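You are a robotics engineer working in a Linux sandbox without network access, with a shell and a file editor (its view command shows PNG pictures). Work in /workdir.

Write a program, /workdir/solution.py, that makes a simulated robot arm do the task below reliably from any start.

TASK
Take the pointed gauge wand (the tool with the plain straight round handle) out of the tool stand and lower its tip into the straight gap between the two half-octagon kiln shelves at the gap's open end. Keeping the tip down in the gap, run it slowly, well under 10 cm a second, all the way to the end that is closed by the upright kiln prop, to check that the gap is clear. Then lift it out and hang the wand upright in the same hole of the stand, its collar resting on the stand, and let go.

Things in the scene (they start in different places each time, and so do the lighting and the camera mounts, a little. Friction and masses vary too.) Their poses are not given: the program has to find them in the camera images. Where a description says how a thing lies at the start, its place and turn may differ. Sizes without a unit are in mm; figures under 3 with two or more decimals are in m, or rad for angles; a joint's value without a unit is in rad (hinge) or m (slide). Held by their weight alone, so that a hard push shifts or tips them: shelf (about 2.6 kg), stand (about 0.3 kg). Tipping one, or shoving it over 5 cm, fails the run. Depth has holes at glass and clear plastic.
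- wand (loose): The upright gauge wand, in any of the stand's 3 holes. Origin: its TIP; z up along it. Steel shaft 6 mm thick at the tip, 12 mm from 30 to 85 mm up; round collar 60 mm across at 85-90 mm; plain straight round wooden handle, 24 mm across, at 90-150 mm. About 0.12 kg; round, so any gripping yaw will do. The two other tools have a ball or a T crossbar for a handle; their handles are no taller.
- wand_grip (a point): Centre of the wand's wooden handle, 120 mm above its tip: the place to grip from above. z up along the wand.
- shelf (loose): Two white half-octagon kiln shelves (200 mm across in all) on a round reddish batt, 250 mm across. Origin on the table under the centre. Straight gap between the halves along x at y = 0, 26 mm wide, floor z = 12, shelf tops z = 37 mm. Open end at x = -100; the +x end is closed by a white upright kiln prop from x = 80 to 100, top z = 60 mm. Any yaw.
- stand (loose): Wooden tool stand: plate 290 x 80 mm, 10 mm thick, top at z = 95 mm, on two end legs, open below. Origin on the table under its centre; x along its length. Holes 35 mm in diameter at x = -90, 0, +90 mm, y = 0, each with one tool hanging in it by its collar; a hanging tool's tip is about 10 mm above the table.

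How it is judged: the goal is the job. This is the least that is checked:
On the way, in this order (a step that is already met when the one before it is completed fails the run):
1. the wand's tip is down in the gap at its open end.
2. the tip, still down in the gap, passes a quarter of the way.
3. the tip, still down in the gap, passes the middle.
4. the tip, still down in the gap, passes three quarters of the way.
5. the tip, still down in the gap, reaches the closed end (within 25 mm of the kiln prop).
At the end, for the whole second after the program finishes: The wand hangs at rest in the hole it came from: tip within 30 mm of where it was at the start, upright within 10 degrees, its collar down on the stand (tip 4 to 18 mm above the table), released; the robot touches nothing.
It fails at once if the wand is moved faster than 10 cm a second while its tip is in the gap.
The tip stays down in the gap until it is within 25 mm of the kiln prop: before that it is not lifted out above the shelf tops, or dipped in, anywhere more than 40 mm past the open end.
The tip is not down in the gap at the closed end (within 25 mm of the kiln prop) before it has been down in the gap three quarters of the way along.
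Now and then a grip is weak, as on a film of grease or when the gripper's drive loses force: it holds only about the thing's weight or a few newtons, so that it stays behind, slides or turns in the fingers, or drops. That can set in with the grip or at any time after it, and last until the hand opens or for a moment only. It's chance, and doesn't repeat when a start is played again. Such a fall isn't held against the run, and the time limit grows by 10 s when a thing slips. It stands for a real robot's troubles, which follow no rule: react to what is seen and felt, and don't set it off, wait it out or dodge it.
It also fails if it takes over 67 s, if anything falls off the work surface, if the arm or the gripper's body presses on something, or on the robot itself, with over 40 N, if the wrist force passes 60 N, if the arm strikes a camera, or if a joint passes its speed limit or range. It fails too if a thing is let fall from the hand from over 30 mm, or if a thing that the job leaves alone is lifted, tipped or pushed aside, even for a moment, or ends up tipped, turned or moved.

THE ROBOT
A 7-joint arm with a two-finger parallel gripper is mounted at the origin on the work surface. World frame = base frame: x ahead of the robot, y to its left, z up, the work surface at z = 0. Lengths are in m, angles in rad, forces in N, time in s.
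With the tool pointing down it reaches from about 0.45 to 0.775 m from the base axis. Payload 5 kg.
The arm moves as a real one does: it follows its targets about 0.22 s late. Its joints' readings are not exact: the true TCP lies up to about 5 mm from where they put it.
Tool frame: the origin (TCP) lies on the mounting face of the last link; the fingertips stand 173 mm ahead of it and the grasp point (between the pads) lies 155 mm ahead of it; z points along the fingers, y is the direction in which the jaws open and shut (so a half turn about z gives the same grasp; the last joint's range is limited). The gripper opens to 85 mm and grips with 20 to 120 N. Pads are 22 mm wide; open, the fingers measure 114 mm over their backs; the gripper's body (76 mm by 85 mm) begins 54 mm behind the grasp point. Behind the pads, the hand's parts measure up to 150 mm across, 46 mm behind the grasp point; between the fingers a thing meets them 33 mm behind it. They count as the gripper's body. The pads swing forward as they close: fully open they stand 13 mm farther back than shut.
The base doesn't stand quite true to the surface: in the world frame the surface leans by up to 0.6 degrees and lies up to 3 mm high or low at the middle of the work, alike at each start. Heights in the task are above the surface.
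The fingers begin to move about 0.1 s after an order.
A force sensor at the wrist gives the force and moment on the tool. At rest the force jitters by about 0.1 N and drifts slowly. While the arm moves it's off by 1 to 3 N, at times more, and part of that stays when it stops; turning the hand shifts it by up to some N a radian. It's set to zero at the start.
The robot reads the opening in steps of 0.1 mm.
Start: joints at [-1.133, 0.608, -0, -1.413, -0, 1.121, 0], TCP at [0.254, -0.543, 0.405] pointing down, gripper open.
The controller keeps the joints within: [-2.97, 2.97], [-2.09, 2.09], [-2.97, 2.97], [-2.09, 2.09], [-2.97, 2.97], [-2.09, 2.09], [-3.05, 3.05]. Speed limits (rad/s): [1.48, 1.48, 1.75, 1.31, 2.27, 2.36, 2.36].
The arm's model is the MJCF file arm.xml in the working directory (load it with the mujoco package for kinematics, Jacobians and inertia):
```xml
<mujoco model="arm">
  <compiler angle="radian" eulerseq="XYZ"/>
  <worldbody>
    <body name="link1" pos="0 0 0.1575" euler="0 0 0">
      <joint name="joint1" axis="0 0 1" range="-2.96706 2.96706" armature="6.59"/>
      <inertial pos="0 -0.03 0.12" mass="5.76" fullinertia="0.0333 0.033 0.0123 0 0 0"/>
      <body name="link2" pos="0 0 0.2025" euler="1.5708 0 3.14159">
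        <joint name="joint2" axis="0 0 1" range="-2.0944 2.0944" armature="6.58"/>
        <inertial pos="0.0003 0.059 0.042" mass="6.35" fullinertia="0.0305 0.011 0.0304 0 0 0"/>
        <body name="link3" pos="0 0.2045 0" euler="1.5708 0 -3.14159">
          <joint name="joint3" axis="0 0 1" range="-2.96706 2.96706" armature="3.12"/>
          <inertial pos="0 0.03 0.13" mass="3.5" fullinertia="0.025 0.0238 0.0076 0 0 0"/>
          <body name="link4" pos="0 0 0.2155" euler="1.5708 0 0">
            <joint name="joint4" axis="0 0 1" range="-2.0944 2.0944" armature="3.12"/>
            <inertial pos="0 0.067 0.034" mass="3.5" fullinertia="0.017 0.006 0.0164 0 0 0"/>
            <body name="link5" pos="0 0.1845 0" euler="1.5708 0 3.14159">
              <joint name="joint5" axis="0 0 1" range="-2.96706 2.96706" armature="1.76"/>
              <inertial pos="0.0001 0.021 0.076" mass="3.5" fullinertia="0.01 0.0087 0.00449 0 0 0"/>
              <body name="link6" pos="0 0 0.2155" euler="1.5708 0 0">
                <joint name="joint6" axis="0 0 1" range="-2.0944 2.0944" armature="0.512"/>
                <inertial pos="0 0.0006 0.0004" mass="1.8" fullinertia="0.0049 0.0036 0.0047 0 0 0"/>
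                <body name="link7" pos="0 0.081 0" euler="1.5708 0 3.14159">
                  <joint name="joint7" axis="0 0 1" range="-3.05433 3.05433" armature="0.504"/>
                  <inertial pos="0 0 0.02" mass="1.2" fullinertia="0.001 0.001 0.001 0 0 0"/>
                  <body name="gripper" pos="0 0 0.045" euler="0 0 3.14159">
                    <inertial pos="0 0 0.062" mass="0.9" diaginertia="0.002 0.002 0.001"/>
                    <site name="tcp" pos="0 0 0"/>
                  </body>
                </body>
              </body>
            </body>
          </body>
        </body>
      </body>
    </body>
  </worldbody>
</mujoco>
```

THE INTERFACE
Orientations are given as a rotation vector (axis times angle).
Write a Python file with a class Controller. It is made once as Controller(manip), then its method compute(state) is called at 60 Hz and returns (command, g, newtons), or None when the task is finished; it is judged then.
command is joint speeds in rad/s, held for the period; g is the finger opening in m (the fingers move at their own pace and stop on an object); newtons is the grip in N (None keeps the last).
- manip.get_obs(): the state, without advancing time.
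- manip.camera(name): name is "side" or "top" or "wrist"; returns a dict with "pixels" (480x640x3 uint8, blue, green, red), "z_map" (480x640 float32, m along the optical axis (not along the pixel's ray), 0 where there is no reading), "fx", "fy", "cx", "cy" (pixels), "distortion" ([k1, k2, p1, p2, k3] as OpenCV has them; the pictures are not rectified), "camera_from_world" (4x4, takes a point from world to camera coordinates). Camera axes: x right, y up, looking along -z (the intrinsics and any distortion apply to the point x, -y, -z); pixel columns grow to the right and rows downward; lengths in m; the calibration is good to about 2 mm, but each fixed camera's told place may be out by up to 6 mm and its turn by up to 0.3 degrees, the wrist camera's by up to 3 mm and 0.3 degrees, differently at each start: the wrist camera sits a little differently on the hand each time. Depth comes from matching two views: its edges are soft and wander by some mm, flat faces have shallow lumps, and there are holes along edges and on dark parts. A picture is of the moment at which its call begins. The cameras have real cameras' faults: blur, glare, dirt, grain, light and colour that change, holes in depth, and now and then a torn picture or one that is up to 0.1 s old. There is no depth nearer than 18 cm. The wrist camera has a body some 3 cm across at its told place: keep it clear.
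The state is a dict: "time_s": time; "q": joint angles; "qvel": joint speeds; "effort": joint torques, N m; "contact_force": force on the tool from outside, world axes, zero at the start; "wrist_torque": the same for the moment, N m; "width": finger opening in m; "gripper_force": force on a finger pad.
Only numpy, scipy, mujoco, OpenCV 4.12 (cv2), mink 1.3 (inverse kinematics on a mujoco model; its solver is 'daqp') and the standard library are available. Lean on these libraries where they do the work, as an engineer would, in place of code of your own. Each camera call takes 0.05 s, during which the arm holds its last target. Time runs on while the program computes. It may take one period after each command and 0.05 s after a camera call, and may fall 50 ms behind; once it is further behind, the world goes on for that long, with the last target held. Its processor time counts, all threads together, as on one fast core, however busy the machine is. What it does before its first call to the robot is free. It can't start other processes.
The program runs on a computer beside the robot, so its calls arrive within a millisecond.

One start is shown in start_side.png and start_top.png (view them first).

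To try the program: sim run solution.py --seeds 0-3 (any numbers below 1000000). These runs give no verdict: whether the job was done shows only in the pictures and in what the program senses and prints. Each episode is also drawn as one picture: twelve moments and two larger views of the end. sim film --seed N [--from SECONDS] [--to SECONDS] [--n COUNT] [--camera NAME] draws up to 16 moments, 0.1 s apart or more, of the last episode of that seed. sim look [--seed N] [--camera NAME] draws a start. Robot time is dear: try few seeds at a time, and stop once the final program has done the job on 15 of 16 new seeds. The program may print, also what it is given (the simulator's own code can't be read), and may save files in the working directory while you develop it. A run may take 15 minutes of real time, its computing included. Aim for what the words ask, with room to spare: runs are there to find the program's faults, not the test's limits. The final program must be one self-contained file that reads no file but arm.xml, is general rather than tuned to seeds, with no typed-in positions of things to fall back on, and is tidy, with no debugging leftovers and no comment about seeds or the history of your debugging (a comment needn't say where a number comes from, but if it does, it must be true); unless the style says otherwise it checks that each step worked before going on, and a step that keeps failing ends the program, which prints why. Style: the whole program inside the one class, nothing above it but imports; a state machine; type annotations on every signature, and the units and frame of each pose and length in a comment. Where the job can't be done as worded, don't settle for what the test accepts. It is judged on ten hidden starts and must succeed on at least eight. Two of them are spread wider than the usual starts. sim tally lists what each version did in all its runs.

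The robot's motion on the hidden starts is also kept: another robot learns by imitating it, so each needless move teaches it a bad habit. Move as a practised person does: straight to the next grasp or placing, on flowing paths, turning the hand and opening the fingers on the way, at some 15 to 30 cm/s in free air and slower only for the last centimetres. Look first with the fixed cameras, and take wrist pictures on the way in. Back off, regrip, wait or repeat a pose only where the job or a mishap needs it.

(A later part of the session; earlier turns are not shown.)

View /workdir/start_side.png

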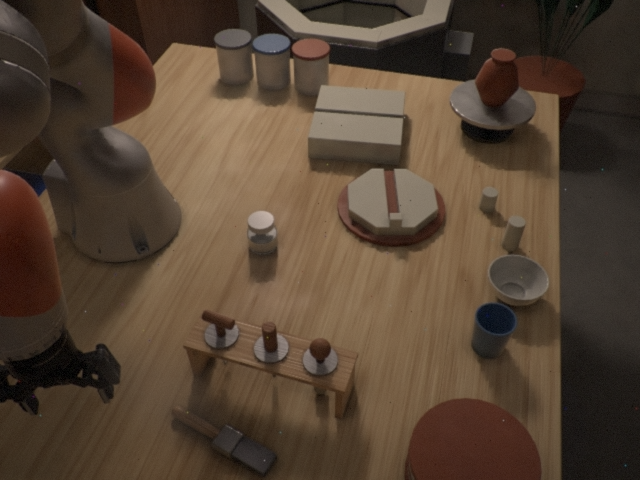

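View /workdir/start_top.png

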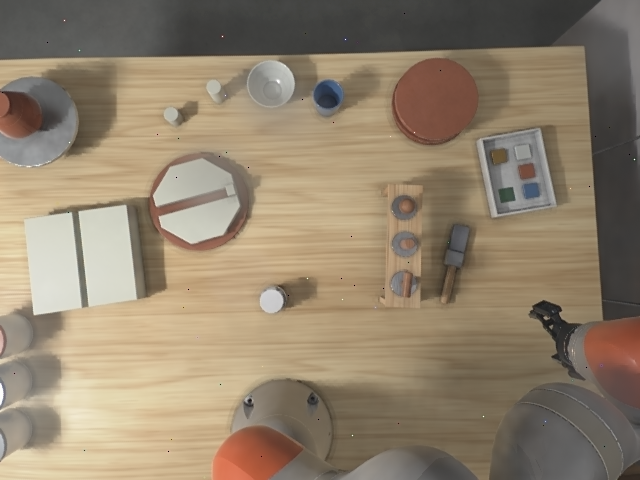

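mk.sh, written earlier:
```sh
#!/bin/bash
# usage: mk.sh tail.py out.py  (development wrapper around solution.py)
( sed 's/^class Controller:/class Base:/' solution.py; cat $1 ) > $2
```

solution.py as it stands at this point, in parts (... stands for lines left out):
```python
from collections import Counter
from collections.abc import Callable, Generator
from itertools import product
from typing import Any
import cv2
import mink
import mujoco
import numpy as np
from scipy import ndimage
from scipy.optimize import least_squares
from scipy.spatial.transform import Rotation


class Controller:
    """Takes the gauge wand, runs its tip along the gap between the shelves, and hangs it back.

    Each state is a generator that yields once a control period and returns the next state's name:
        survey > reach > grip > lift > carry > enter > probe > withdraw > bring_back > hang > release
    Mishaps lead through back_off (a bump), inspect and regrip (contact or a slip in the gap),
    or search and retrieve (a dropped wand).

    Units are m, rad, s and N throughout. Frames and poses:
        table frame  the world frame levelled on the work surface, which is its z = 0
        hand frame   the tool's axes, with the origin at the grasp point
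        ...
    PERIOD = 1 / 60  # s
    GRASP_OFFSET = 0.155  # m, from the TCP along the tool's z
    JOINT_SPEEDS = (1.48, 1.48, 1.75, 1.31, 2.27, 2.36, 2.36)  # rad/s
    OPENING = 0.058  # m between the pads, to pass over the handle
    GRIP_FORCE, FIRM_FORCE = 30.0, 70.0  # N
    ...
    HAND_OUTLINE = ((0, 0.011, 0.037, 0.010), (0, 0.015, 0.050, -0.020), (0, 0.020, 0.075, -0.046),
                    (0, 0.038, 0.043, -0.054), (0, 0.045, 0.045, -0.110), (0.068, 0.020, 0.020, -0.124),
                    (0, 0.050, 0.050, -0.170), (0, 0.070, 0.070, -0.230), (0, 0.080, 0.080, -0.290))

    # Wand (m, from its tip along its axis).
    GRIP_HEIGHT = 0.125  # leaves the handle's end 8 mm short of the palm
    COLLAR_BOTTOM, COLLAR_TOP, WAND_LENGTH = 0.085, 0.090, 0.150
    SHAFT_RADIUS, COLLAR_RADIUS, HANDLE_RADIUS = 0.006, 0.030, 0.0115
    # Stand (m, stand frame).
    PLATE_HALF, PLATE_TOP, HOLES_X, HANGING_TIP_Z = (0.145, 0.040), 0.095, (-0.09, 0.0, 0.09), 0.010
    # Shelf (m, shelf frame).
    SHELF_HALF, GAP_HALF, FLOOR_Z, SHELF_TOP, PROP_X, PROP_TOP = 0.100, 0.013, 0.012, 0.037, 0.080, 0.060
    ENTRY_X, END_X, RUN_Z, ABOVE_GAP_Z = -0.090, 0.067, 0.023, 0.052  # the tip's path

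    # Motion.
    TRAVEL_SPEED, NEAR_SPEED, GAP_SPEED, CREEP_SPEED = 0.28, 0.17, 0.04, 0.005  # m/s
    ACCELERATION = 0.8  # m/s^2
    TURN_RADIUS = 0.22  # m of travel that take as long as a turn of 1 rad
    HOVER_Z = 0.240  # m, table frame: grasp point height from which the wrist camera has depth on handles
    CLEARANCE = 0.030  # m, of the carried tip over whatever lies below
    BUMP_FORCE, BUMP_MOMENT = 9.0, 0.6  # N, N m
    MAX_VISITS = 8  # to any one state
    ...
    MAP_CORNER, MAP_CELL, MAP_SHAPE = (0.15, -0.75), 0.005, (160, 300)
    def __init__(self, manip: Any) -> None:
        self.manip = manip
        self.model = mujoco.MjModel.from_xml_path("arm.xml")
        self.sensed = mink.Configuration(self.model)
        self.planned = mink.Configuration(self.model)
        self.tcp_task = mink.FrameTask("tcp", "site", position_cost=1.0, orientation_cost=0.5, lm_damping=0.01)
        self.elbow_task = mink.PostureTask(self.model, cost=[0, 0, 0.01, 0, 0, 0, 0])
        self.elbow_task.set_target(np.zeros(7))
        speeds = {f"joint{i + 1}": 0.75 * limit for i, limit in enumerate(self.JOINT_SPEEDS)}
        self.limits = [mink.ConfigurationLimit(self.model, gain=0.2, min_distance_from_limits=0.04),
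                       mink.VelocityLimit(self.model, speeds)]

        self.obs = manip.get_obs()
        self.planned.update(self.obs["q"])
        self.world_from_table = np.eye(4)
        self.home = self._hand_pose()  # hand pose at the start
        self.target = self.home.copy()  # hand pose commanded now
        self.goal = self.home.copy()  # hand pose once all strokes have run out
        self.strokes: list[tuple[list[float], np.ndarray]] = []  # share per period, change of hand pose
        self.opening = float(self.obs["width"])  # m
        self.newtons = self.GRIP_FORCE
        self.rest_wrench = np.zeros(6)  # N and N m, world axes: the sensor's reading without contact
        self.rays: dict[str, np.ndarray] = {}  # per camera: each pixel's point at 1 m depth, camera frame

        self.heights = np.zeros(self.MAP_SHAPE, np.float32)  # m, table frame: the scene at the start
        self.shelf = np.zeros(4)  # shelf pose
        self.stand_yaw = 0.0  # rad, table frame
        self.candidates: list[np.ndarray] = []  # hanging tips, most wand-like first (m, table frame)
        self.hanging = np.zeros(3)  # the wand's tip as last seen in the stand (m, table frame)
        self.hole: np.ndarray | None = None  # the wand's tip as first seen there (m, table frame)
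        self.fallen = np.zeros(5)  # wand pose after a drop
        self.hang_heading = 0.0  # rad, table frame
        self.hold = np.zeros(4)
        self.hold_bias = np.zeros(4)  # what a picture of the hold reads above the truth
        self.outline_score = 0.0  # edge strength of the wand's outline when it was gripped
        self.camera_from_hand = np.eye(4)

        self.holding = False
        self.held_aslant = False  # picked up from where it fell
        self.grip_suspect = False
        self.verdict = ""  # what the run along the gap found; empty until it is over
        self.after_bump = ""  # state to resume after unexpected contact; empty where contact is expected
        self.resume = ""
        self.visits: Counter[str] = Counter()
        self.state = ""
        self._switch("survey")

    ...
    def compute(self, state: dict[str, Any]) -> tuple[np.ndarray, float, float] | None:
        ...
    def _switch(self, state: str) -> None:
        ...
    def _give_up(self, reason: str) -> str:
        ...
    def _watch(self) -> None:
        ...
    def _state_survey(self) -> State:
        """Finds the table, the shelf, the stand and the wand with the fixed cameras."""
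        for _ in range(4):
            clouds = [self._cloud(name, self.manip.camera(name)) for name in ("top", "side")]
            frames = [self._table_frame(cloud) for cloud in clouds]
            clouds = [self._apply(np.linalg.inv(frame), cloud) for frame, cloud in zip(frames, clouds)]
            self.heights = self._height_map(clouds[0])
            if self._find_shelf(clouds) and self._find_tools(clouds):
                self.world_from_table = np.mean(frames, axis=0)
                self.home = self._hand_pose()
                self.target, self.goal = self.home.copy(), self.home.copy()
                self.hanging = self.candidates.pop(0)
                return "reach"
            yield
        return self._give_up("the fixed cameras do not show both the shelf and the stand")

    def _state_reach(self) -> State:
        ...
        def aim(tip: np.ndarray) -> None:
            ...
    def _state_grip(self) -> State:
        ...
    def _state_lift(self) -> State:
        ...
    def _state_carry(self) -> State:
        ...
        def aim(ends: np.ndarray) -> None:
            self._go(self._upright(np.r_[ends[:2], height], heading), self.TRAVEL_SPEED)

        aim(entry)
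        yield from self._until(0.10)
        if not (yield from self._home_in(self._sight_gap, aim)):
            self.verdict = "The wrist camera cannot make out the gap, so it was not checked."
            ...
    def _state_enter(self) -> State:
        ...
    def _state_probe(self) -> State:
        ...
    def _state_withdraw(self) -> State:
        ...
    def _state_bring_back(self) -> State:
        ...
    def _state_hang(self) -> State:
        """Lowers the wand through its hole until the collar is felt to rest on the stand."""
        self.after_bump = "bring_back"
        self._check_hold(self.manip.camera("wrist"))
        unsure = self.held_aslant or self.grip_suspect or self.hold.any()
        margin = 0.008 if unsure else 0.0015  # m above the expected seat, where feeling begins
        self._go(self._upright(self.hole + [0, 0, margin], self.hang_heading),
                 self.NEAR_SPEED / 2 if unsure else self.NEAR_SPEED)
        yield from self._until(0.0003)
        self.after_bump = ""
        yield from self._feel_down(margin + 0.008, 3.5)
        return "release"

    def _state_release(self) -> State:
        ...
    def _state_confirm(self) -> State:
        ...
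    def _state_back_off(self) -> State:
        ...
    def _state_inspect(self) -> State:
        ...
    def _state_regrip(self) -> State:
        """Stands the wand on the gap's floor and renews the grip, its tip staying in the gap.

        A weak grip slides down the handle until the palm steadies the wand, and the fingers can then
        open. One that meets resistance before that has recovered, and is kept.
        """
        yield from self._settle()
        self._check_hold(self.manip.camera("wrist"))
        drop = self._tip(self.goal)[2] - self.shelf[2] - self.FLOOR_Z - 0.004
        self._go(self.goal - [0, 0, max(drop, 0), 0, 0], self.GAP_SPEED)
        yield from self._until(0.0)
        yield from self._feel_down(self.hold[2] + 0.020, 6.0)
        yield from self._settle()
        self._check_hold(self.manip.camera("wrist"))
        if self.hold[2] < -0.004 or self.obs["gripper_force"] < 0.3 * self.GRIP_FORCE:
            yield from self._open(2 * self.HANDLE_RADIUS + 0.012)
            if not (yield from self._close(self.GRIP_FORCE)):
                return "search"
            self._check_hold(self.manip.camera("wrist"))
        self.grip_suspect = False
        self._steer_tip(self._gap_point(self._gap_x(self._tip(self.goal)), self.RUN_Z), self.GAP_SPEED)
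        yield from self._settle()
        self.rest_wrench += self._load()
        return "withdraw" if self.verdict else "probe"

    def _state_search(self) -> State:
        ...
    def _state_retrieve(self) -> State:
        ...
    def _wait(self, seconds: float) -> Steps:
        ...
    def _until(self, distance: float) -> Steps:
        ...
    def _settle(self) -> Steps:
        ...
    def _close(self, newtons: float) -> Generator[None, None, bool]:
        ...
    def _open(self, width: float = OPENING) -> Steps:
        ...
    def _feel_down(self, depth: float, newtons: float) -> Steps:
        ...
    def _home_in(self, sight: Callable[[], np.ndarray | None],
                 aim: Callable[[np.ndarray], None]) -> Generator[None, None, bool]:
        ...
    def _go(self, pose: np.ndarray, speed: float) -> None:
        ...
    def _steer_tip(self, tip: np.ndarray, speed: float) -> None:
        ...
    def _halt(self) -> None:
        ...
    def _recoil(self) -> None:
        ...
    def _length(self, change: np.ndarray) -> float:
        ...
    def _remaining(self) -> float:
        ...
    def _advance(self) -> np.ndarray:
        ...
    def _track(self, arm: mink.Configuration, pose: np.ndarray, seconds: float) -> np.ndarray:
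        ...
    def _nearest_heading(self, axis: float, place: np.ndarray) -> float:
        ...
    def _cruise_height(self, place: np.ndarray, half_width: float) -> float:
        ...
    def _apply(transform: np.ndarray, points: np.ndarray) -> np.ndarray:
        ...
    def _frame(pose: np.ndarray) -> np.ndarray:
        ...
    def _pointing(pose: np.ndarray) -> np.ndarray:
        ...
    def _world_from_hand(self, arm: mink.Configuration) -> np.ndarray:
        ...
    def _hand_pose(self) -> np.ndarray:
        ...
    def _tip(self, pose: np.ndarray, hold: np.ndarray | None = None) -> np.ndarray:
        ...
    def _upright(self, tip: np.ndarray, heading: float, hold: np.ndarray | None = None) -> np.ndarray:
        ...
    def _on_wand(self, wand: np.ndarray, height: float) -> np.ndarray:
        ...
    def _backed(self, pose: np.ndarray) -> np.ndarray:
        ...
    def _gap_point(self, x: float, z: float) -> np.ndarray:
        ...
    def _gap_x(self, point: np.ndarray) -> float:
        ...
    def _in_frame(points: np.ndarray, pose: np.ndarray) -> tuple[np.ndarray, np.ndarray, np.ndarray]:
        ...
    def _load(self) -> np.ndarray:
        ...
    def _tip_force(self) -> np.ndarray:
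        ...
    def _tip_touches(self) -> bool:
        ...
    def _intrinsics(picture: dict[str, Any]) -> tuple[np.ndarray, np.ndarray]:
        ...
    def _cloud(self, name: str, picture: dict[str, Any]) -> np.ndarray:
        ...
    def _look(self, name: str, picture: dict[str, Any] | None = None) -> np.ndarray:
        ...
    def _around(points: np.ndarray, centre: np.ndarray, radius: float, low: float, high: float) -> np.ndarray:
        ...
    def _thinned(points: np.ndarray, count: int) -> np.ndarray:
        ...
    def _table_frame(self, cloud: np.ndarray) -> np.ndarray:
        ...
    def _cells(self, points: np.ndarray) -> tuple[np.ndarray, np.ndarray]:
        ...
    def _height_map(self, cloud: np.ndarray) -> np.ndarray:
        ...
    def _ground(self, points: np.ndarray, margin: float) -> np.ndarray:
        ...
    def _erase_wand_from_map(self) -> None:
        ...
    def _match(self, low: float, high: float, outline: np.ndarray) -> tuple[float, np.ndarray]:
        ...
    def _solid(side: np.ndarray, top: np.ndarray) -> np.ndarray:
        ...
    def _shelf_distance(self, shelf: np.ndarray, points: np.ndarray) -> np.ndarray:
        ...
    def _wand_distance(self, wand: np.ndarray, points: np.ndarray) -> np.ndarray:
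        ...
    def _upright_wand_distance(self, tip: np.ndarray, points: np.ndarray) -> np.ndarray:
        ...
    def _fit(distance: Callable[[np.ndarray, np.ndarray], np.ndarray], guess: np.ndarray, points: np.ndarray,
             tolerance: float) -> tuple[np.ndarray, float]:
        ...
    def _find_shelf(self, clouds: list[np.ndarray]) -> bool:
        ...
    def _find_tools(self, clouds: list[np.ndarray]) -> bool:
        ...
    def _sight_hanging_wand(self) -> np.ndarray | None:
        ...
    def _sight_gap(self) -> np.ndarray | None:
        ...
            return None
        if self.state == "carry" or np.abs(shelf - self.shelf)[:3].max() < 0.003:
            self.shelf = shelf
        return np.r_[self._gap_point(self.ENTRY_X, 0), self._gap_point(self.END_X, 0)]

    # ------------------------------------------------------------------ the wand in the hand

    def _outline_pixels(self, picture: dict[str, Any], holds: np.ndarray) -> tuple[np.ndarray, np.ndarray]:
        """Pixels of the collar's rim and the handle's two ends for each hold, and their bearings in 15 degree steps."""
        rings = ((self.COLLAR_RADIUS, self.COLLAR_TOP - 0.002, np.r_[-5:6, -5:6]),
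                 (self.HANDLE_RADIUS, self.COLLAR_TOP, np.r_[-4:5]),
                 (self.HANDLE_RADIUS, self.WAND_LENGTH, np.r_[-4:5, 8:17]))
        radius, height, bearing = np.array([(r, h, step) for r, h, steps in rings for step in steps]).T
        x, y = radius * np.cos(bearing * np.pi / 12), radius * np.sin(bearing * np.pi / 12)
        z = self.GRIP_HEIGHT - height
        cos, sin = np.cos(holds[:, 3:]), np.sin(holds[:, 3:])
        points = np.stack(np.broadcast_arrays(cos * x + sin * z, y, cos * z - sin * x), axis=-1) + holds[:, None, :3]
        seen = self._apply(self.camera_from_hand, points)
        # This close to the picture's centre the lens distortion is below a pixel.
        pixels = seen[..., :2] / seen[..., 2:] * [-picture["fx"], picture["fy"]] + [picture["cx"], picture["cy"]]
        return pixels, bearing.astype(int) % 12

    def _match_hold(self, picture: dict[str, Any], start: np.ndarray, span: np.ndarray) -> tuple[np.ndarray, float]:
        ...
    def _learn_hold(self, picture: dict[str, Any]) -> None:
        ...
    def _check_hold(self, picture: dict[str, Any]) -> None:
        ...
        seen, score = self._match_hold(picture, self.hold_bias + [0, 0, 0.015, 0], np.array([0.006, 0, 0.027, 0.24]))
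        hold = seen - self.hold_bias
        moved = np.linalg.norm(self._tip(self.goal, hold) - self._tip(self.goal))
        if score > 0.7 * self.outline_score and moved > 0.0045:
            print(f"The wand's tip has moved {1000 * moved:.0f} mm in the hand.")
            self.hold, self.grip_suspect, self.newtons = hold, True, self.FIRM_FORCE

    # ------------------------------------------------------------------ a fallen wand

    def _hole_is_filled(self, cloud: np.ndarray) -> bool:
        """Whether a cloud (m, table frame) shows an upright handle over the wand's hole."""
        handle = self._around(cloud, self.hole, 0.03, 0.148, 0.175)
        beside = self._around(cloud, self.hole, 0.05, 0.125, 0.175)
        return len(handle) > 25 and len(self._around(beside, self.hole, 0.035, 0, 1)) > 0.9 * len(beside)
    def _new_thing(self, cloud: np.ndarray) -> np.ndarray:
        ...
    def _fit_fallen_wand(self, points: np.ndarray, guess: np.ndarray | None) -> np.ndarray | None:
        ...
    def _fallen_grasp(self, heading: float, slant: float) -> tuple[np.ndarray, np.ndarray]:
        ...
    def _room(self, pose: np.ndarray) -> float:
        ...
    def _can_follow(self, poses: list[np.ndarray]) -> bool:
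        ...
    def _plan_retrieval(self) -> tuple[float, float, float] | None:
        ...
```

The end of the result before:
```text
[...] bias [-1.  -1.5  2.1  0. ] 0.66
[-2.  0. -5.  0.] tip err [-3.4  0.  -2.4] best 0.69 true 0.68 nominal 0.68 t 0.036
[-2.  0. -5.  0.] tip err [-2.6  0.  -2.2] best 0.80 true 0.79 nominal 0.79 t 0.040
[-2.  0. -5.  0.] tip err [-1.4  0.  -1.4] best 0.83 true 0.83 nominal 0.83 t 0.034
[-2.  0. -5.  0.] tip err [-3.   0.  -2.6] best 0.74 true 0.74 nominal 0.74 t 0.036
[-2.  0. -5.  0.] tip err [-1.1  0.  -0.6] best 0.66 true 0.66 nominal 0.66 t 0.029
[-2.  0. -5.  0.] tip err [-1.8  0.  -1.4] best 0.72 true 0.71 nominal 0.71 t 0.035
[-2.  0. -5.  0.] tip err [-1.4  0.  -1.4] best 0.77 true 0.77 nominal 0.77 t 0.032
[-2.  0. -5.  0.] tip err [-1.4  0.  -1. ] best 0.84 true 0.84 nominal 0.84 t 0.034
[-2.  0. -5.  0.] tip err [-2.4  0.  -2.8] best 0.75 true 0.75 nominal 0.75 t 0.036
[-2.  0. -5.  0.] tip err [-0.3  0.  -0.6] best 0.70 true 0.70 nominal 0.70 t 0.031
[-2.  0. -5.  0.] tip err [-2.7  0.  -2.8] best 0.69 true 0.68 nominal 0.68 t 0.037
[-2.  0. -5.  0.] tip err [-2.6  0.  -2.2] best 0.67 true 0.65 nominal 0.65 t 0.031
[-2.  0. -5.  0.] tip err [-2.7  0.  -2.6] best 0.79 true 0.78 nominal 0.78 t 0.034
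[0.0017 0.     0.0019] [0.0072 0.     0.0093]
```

```bash
cd /workdir; python - <<'E'
s=open('t5.py').read()
s=s[:s.index('def match')]+'''
def match(T,p,start,span,pen):
    step=np.array([.001 if not pen else .002,.001,.0015,.02])*(span>0);G=grads(p,1.5);c=start.copy()
    for k in range(3):
        O=np.stack(np.meshgrid(*[np.arange(-s,s+1e-9,d) if d else [0.] for s,d in zip(span,step)]),-1).reshape(-1,4);H=start+O
        H2=H.copy();H2[:,0]+=H[:,2]*H[:,3]
        S=score(T,p,G,H2)-pen*abs(H[:,0]-c[0]);start=H[S.argmax()];span,step=step,step/2
    return H2[S.argmax()],S.max(),G
tip=lambda h:h[:3]+.125*np.array([np.sin(h[3]),0,np.cos(h[3])])
for pen in (5,15,40):
 for sp in ([.003,.005,0,.04],[.003,.005,.003,0]):
  E=[]
  for T,h0,L in sets[:3]:
    b,s0,_=match(T,L[0][1],h0,np.array(sp),0);b=b-h0
    for h,p in L[1:]:
        e,s,G=match(T,p,b+[0,0,.015,0],np.array([.004,0,.024,.24]),pen);E.append(tip(e-b)-tip(h))
  print(pen,sp,np.mean(E,0)*1e3,np.std(E,0)*1e3,np.abs(E).max(0)*1e3)
'''
open('t6.py','w').write(s)
E
python t6.py
```

```text
5 [0.003, 0.005, 0, 0.04] [-1.4467  0.     -1.2747] [2.0504 0.     2.0872] [6.6546 0.     6.889 ]
5 [0.003, 0.005, 0.003, 0] [-1.1401  0.     -1.6091] [1.9707 0.     2.0615] [5.2199 0.     6.0312]
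15 [0.003, 0.005, 0, 0.04] [-0.3178  0.     -0.0007] [1.7512 0.     2.0043] [4.9782 0.     6.5267]
15 [0.003, 0.005, 0.003, 0] [ 0.0793  0.     -0.1229] [1.7421 0.     2.1523] [4.38   0.     7.6002]
40 [0.003, 0.005, 0, 0.04] [-0.0977  0.      0.2106] [1.5905 0.     2.1193] [3.5109 0.     7.2252]
40 [0.003, 0.005, 0.003, 0] [0.3578 0.     0.1374] [1.6595 0.     2.1407] [3.6609 0.     7.6002]
```

```bash
cd /workdir; python - <<'E'
s=open('solution.py').read()
a=s.index('    def _outline_pixels');b=s.index('    # ------------------------------------------------------------------ a fallen wand')
s=s[:a]+'''    def _edges(self, picture: dict[str, Any]) -> tuple[np.ndarray, np.ndarray]:
        """Rightward and downward gradients of redness, brightness and farness about the held wand."""
        colour = cv2.GaussianBlur(picture["pixels"][self.HOLD_WINDOW].astype(np.float32), (0, 0), 0.8)
        blue, green, red = cv2.split(colour)
        far = cv2.medianBlur((picture["z_map"][self.HOLD_WINDOW] > 0.215).astype(np.float32), 3)
        channels = np.dstack([30 * (red - blue) / (red + blue + 20), 8 * np.log(green + 20), 4 * far])
        channels = cv2.GaussianBlur(channels, (0, 0), 1.5)
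        return cv2.Sobel(channels, -1, 1, 0, scale=1 / 8), cv2.Sobel(channels, -1, 0, 1, scale=1 / 8)

    def _outline_scores(self, picture: dict[str, Any], edges: tuple[np.ndarray, np.ndarray],
                        holds: np.ndarray) -> np.ndarray:
        """How well (1 at best) the wand's outline at each hold follows a wrist picture's edges."""
        channel, sign, radius, height, bearing = np.array(
            [(*arc[:4], np.radians(degrees)) for arc in self.WAND_OUTLINE for degrees in arc[4]]).T
        x, y, z = radius * np.cos(bearing), radius * np.sin(bearing), self.GRIP_HEIGHT - height
        cos, sin = np.cos(holds[:, 3:]), np.sin(holds[:, 3:])
        points = np.stack(np.broadcast_arrays(cos * x + sin * z, y, cos * z - sin * x), axis=-1) + holds[:, None, :3]
        seen = self._apply(self.camera_from_hand, points)
        # Lens distortion is left out: this near the picture's centre it is about a pixel at most.
        rows = picture["cy"] + picture["fy"] * seen[..., 1] / seen[..., 2] - self.HOLD_WINDOW[0].start
        columns = picture["cx"] - picture["fx"] * seen[..., 0] / seen[..., 2] - self.HOLD_WINDOW[1].start
        at = np.ravel_multi_index((np.rint(rows).astype(int), np.rint(columns).astype(int), channel.astype(int)),
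                                  edges[0].shape, mode="clip")
        outward = edges[0].ravel()[at] * np.sin(bearing) - edges[1].ravel()[at] * np.cos(bearing)
        return np.tanh(sign * outward).mean(axis=1)

    def _match_hold(self, picture: dict[str, Any], edges: tuple[np.ndarray, np.ndarray], centre: np.ndarray,
                    span: np.ndarray, stiffness: float) -> np.ndarray:
        """The hold within a span of a centre that best explains a wrist picture.

        A wand slides along its axis and turns about the pads, so a sideways shift there costs score
        at the given stiffness (1/m).
        """
        best, step = centre, np.array([0.002, 0.001, 0.0015, 0.02]) * (span > 0)
        for _ in range(3):
            offsets = [np.arange(-reach, reach + 1e-9, size) if size else [0.0] for reach, size in zip(span, step)]
            trials = best + np.stack(np.meshgrid(*offsets), axis=-1).reshape(-1, 4)
            holds = trials + np.outer(trials[:, 2] * trials[:, 3], [1, 0, 0, 0])
            winner = np.argmax(self._outline_scores(picture, edges, holds) - stiffness * np.abs(trials[:, 0] - centre[0]))
            best, span, step = trials[winner], step, step / 2
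        return holds[winner]

    def _learn_hold(self, picture: dict[str, Any]) -> None:
        """Calibrates pictures of the hold against the wand as it was gripped, still resting in the stand."""
        self.sensed.update(self.obs["q"])
        self.camera_from_hand = picture["camera_from_world"] @ self._world_from_hand(self.sensed)
        self.seen_hold = self._match_hold(picture, self._edges(picture), np.zeros(4), np.array([0.002, 0.005, 0.003, 0]), 0)
        self.hold = self.seen_hold * [0, 1, 0, 0]  # the jaws centre the wand, which shows the camera's sideways error
        self.hold_bias = self.seen_hold - self.hold

    def _check_hold(self, picture: dict[str, Any]) -> None:
        """Updates the hold, and squeezes harder, if the wand is seen to have slid or turned."""
        if self.held_aslant:
            return
        edges = self._edges(picture)
        centre = self.hold_bias + [0, self.hold[1], 0.015, 0]
        seen = self._match_hold(picture, edges, centre, np.array([0.004, 0, 0.027, 0.24]), 25)
        before, now = self._outline_scores(picture, edges, np.array([self.seen_hold, seen]))
        if now > max(0.35, before + 0.2):
            self.seen_hold, self.hold = seen, seen - self.hold_bias
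            self.grip_suspect, self.newtons = True, self.FIRM_FORCE
            print(f"The wand has slipped: it is {1000 * self.hold[2]:.0f} mm low, turned {np.degrees(self.hold[3]):.0f} degrees.")

'''+s[b:]
s=s.replace('''    # Stand (m, stand frame).''','''    # Arcs of the held wand in the wrist picture: channel (redness, brightness, farness), sign of its change
    # going outwards, radius (m), height (m), and bearings (degrees) from the hand's x axis.
    WAND_OUTLINE = ((0, 1, 0.0295, 0.089, range(-80, 81, 10)), (2, 1, 0.0302, 0.087, range(0, 81, 10)),
                    (0, -1, 0.0115, 0.090, range(-60, 61, 15)), (0, -1, 0.0112, 0.148, range(130, 231, 10)),
                    (1, 1, 0.0112, 0.148, range(130, 231, 20)))
    HOLD_WINDOW = (slice(170, 470), slice(200, 450))  # rows and columns that show the held wand
    # Stand (m, stand frame).''')
s=s.replace('''        self.outline_score = 0.0  # edge strength of the wand's outline when it was gripped
''','''        self.seen_hold = np.zeros(4)  # the hold as last read from a picture
''')
s=s.replace("self.hold.any()","self.hold[2:].any()")
old=s[s.index("        yield from self._feel_down(self.hold[2] + 0.020"):s.index("        self.grip_suspect = False\n        self._steer_tip(self._gap_point(self._gap_x")]
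s=s.replace(old,'''        yield from self._feel_down(self.hold[2] + 0.022, 6.0)
        yield from self._settle()
        slide = self.goal[2] - self.shelf[2] - self.FLOOR_Z - self.GRIP_HEIGHT  # m, with the tip on the floor
        if slide < -0.004 or self.obs["gripper_force"] < 0.3 * self.GRIP_FORCE:
            yield from self._open(2 * self.HANDLE_RADIUS + 0.012)
            if not (yield from self._close(self.GRIP_FORCE)):
                return "search"
        self._check_hold(self.manip.camera("wrist"))
        self.hold[2] = slide
''')
open('solution.py','w').write(s)
E
cat > tail_log.py <<'E'

import pickle,time
INJ=None
class Spy:
    def __init__(s,m,c): s.m=m;s.c=c;s.pics=[]
    def get_obs(s): return s.m.get_obs()
    def camera(s,n):
        p=s.m.camera(n);s.pics.append((s.c.state,n,s.c.obs,p));return p
class Controller(Base):
    def __init__(s,m):
        s.log=[];s.tr=[];s.t0=0;s.inj=None;s.injd=False
        super().__init__(Spy(m,s))
    def _switch(s,n):
        s.tr.append(f"{n}@{s.obs['time_s']:.1f}");s.t0=s.obs['time_s'];super()._switch(n)
    def _give_up(s,r):
        s.tr.append('GIVEUP');return super()._give_up(r)
    def dump(s):
        name=f'data/run_{time.time():.2f}.pkl';print(name,' '.join(s.tr))
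        pickle.dump((s.log,s.manip.pics,{k:getattr(s,k) for k in ('shelf','hole','heights','world_from_table','stand_yaw','fallen','hold_bias')}),open(name,'wb'))
        L=[l for l in s.log if l['state'] in('enter','probe','withdraw','inspect','regrip','bring_back') and l['hold']]
        if L:
            T=np.array([l['tip'] for l in L]);t=np.array([l['time_s'] for l in L]);x,y,z=s._in_frame(T,s.shelf);v=np.linalg.norm(np.diff(T,axis=0),axis=1)/np.diff(t);g=(z<.04)&(abs(x)<.11)&(abs(y)<.02)
            if g.any(): print('in gap: x %.3f..%.3f |y| %.4f zmin %.4f vmax %.3f'%(x[g].min(),x[g].max(),abs(y[g]).max(),z[g].min(),v[g[1:]].max()),'r',np.hypot(*s.hole[:2]).round(2),np.hypot(*T[g,:2].T).max().round(2),'bias',(s.hold_bias*1e3).round(1))
    def compute(s,st):
        try: r=super().compute(st)
        except Exception:
            s.dump();raise
        if r is None or st['time_s']>65: s.dump();return None
        h=s._hand_pose()
        s.log.append(dict(st,state=s.state,target=s.target.copy(),hand=h,tip=s._tip(h),load=s._load(),hold=s.holding,cmd=r[0]))
        if INJ and not s.injd and s.state==INJ[0] and st['time_s']-s.t0>=INJ[1]: s.injd=True;s.inj=st['time_s'];s.tr.append(f'INJ@{s.inj:.2f}')
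        if s.inj is not None:
            if st['time_s']-s.inj<INJ[2] and r[1]<.02: r=(r[0],INJ[3],r[2])
            else: s.inj=None
        return r
E
./mk.sh tail_log.py dev.py; sim run dev.py --seeds 4-9
```

```text
seed 4: ran (18.0 s, 0.17 s of it while the program computed)
  peaks (forces smoothed over 0.04 s; joint_speed as a share of its limit): {'wrist_N': 15.62, 'joint_speed': 0.41}
  printed:
    The gap is clear. The wand hangs in its hole.
    data/run_1799221496.69.pkl survey@0.0 reach@0.0 grip@2.8 lift@3.1 carry@3.8 enter@5.7 probe@7.2 withdraw@11.4 bring_back@12.1 hang@13.9 release@15.4 confirm@15.5 end@16.6
    in gap: x -0.090..0.067 |y| 0.0001 zmin 0.0229 vmax 0.041 r 0.62 0.71 bias [0.5 0.  1.5 0. ]
seed 5: ran (18.64 s, 0.36 s of it while the program computed)
  peaks (forces smoothed over 0.04 s; joint_speed as a share of its limit): {'wrist_N': 25.22, 'joint_speed': 0.53}
  printed:
    The gap is clear. The wand hangs in its hole.
    data/run_1799221499.20.pkl survey@0.0 reach@0.0 grip@2.5 lift@2.9 carry@3.6 enter@5.7 probe@7.2 withdraw@11.4 bring_back@12.1 hang@14.6 release@16.0 confirm@16.2 end@17.3
    in gap: x -0.090..0.067 |y| 0.0001 zmin 0.0229 vmax 0.041 r 0.5 0.7 bias [0.5 0.  1.5 0. ]
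seed 6: ran (17.41 s, 0.19 s of it while the program computed)
  peaks (forces smoothed over 0.04 s; joint_speed as a share of its limit): {'wrist_N': 18.4, 'joint_speed': 0.51}
  printed:
    The gap is clear. The wand hangs in its hole.
    data/run_1799221496.32.pkl survey@0.0 reach@0.0 grip@2.8 lift@3.2 carry@3.9 enter@5.2 probe@6.6 withdraw@10.9 bring_back@11.5 hang@13.3 release@14.8 confirm@15.0 end@16.1
    in gap: x -0.090..0.067 |y| 0.0001 zmin 0.0229 vmax 0.040 r 0.58 0.73 bias [0.  0.  1.5 0. ]
seed 7: ran (18.17 s, 0.23 s of it while the program computed)
  peaks (forces smoothed over 0.04 s; joint_speed as a share of its limit): {'wrist_N': 22.08, 'joint_speed': 0.42}
  printed:
    The gap is clear. The wand hangs in its hole.
    data/run_1799221500.66.pkl survey@0.0 reach@0.0 grip@2.5 lift@2.8 carry@3.5 enter@5.6 probe@7.1 withdraw@11.3 bring_back@12.0 hang@14.1 release@15.6 confirm@15.7 end@16.8
    in gap: x -0.090..0.067 |y| 0.0001 zmin 0.0230 vmax 0.041 r 0.52 0.51 bias [0.5 0.  2.3 0. ]
seed 8: ran (17.88 s, 0.18 s of it while the program computed)
  peaks (forces smoothed over 0.04 s; joint_speed as a share of its limit): {'wrist_N': 24.34, 'joint_speed': 0.63}
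  printed:
    The gap is clear. The wand hangs in its hole.
    data/run_1799221539.65.pkl survey@0.0 reach@0.0 grip@3.0 lift@3.4 carry@4.1 enter@5.5 probe@6.9 withdraw@11.2 bring_back@11.8 hang@13.8 release@15.2 confirm@15.4 end@16.5
    in gap: x -0.090..0.067 |y| 0.0002 zmin 0.0229 vmax 0.041 r 0.49 0.73 bias [-0.5  0.   1.5  0. ]
seed 9: ran (17.11 s, 0.11 s of it while the program computed)
  peaks (forces smoothed over 0.04 s; joint_speed as a share of its limit): {'wrist_N': 16.56, 'joint_speed': 0.4}
  printed:
    The gap is clear. The wand hangs in its hole.
    data/run_1799221541.03.pkl survey@0.0 reach@0.0 grip@2.9 lift@3.3 carry@4.0 enter@4.8 probe@6.3 withdraw@10.5 bring_back@11.2 hang@13.0 release@14.5 confirm@14.7 end@15.8
    in gap: x -0.090..0.067 |y| 0.0001 zmin 0.0230 vmax 0.040 r 0.59 0.54 bias [0.5 0.  1.5 0. ]
seed 4 drawn, picture: /workdir/pics/film_21_4.png
seed 5 drawn, picture: /workdir/pics/film_21_5.png
seed 6 drawn, picture: /workdir/pics/film_21_6.png
seed 7 drawn, picture: /workdir/pics/film_21_7.png
seed 8 drawn, picture: /workdir/pics/film_21_8.png
seed 9 drawn, picture: /workdir/pics/film_21_9.png
6 run
```

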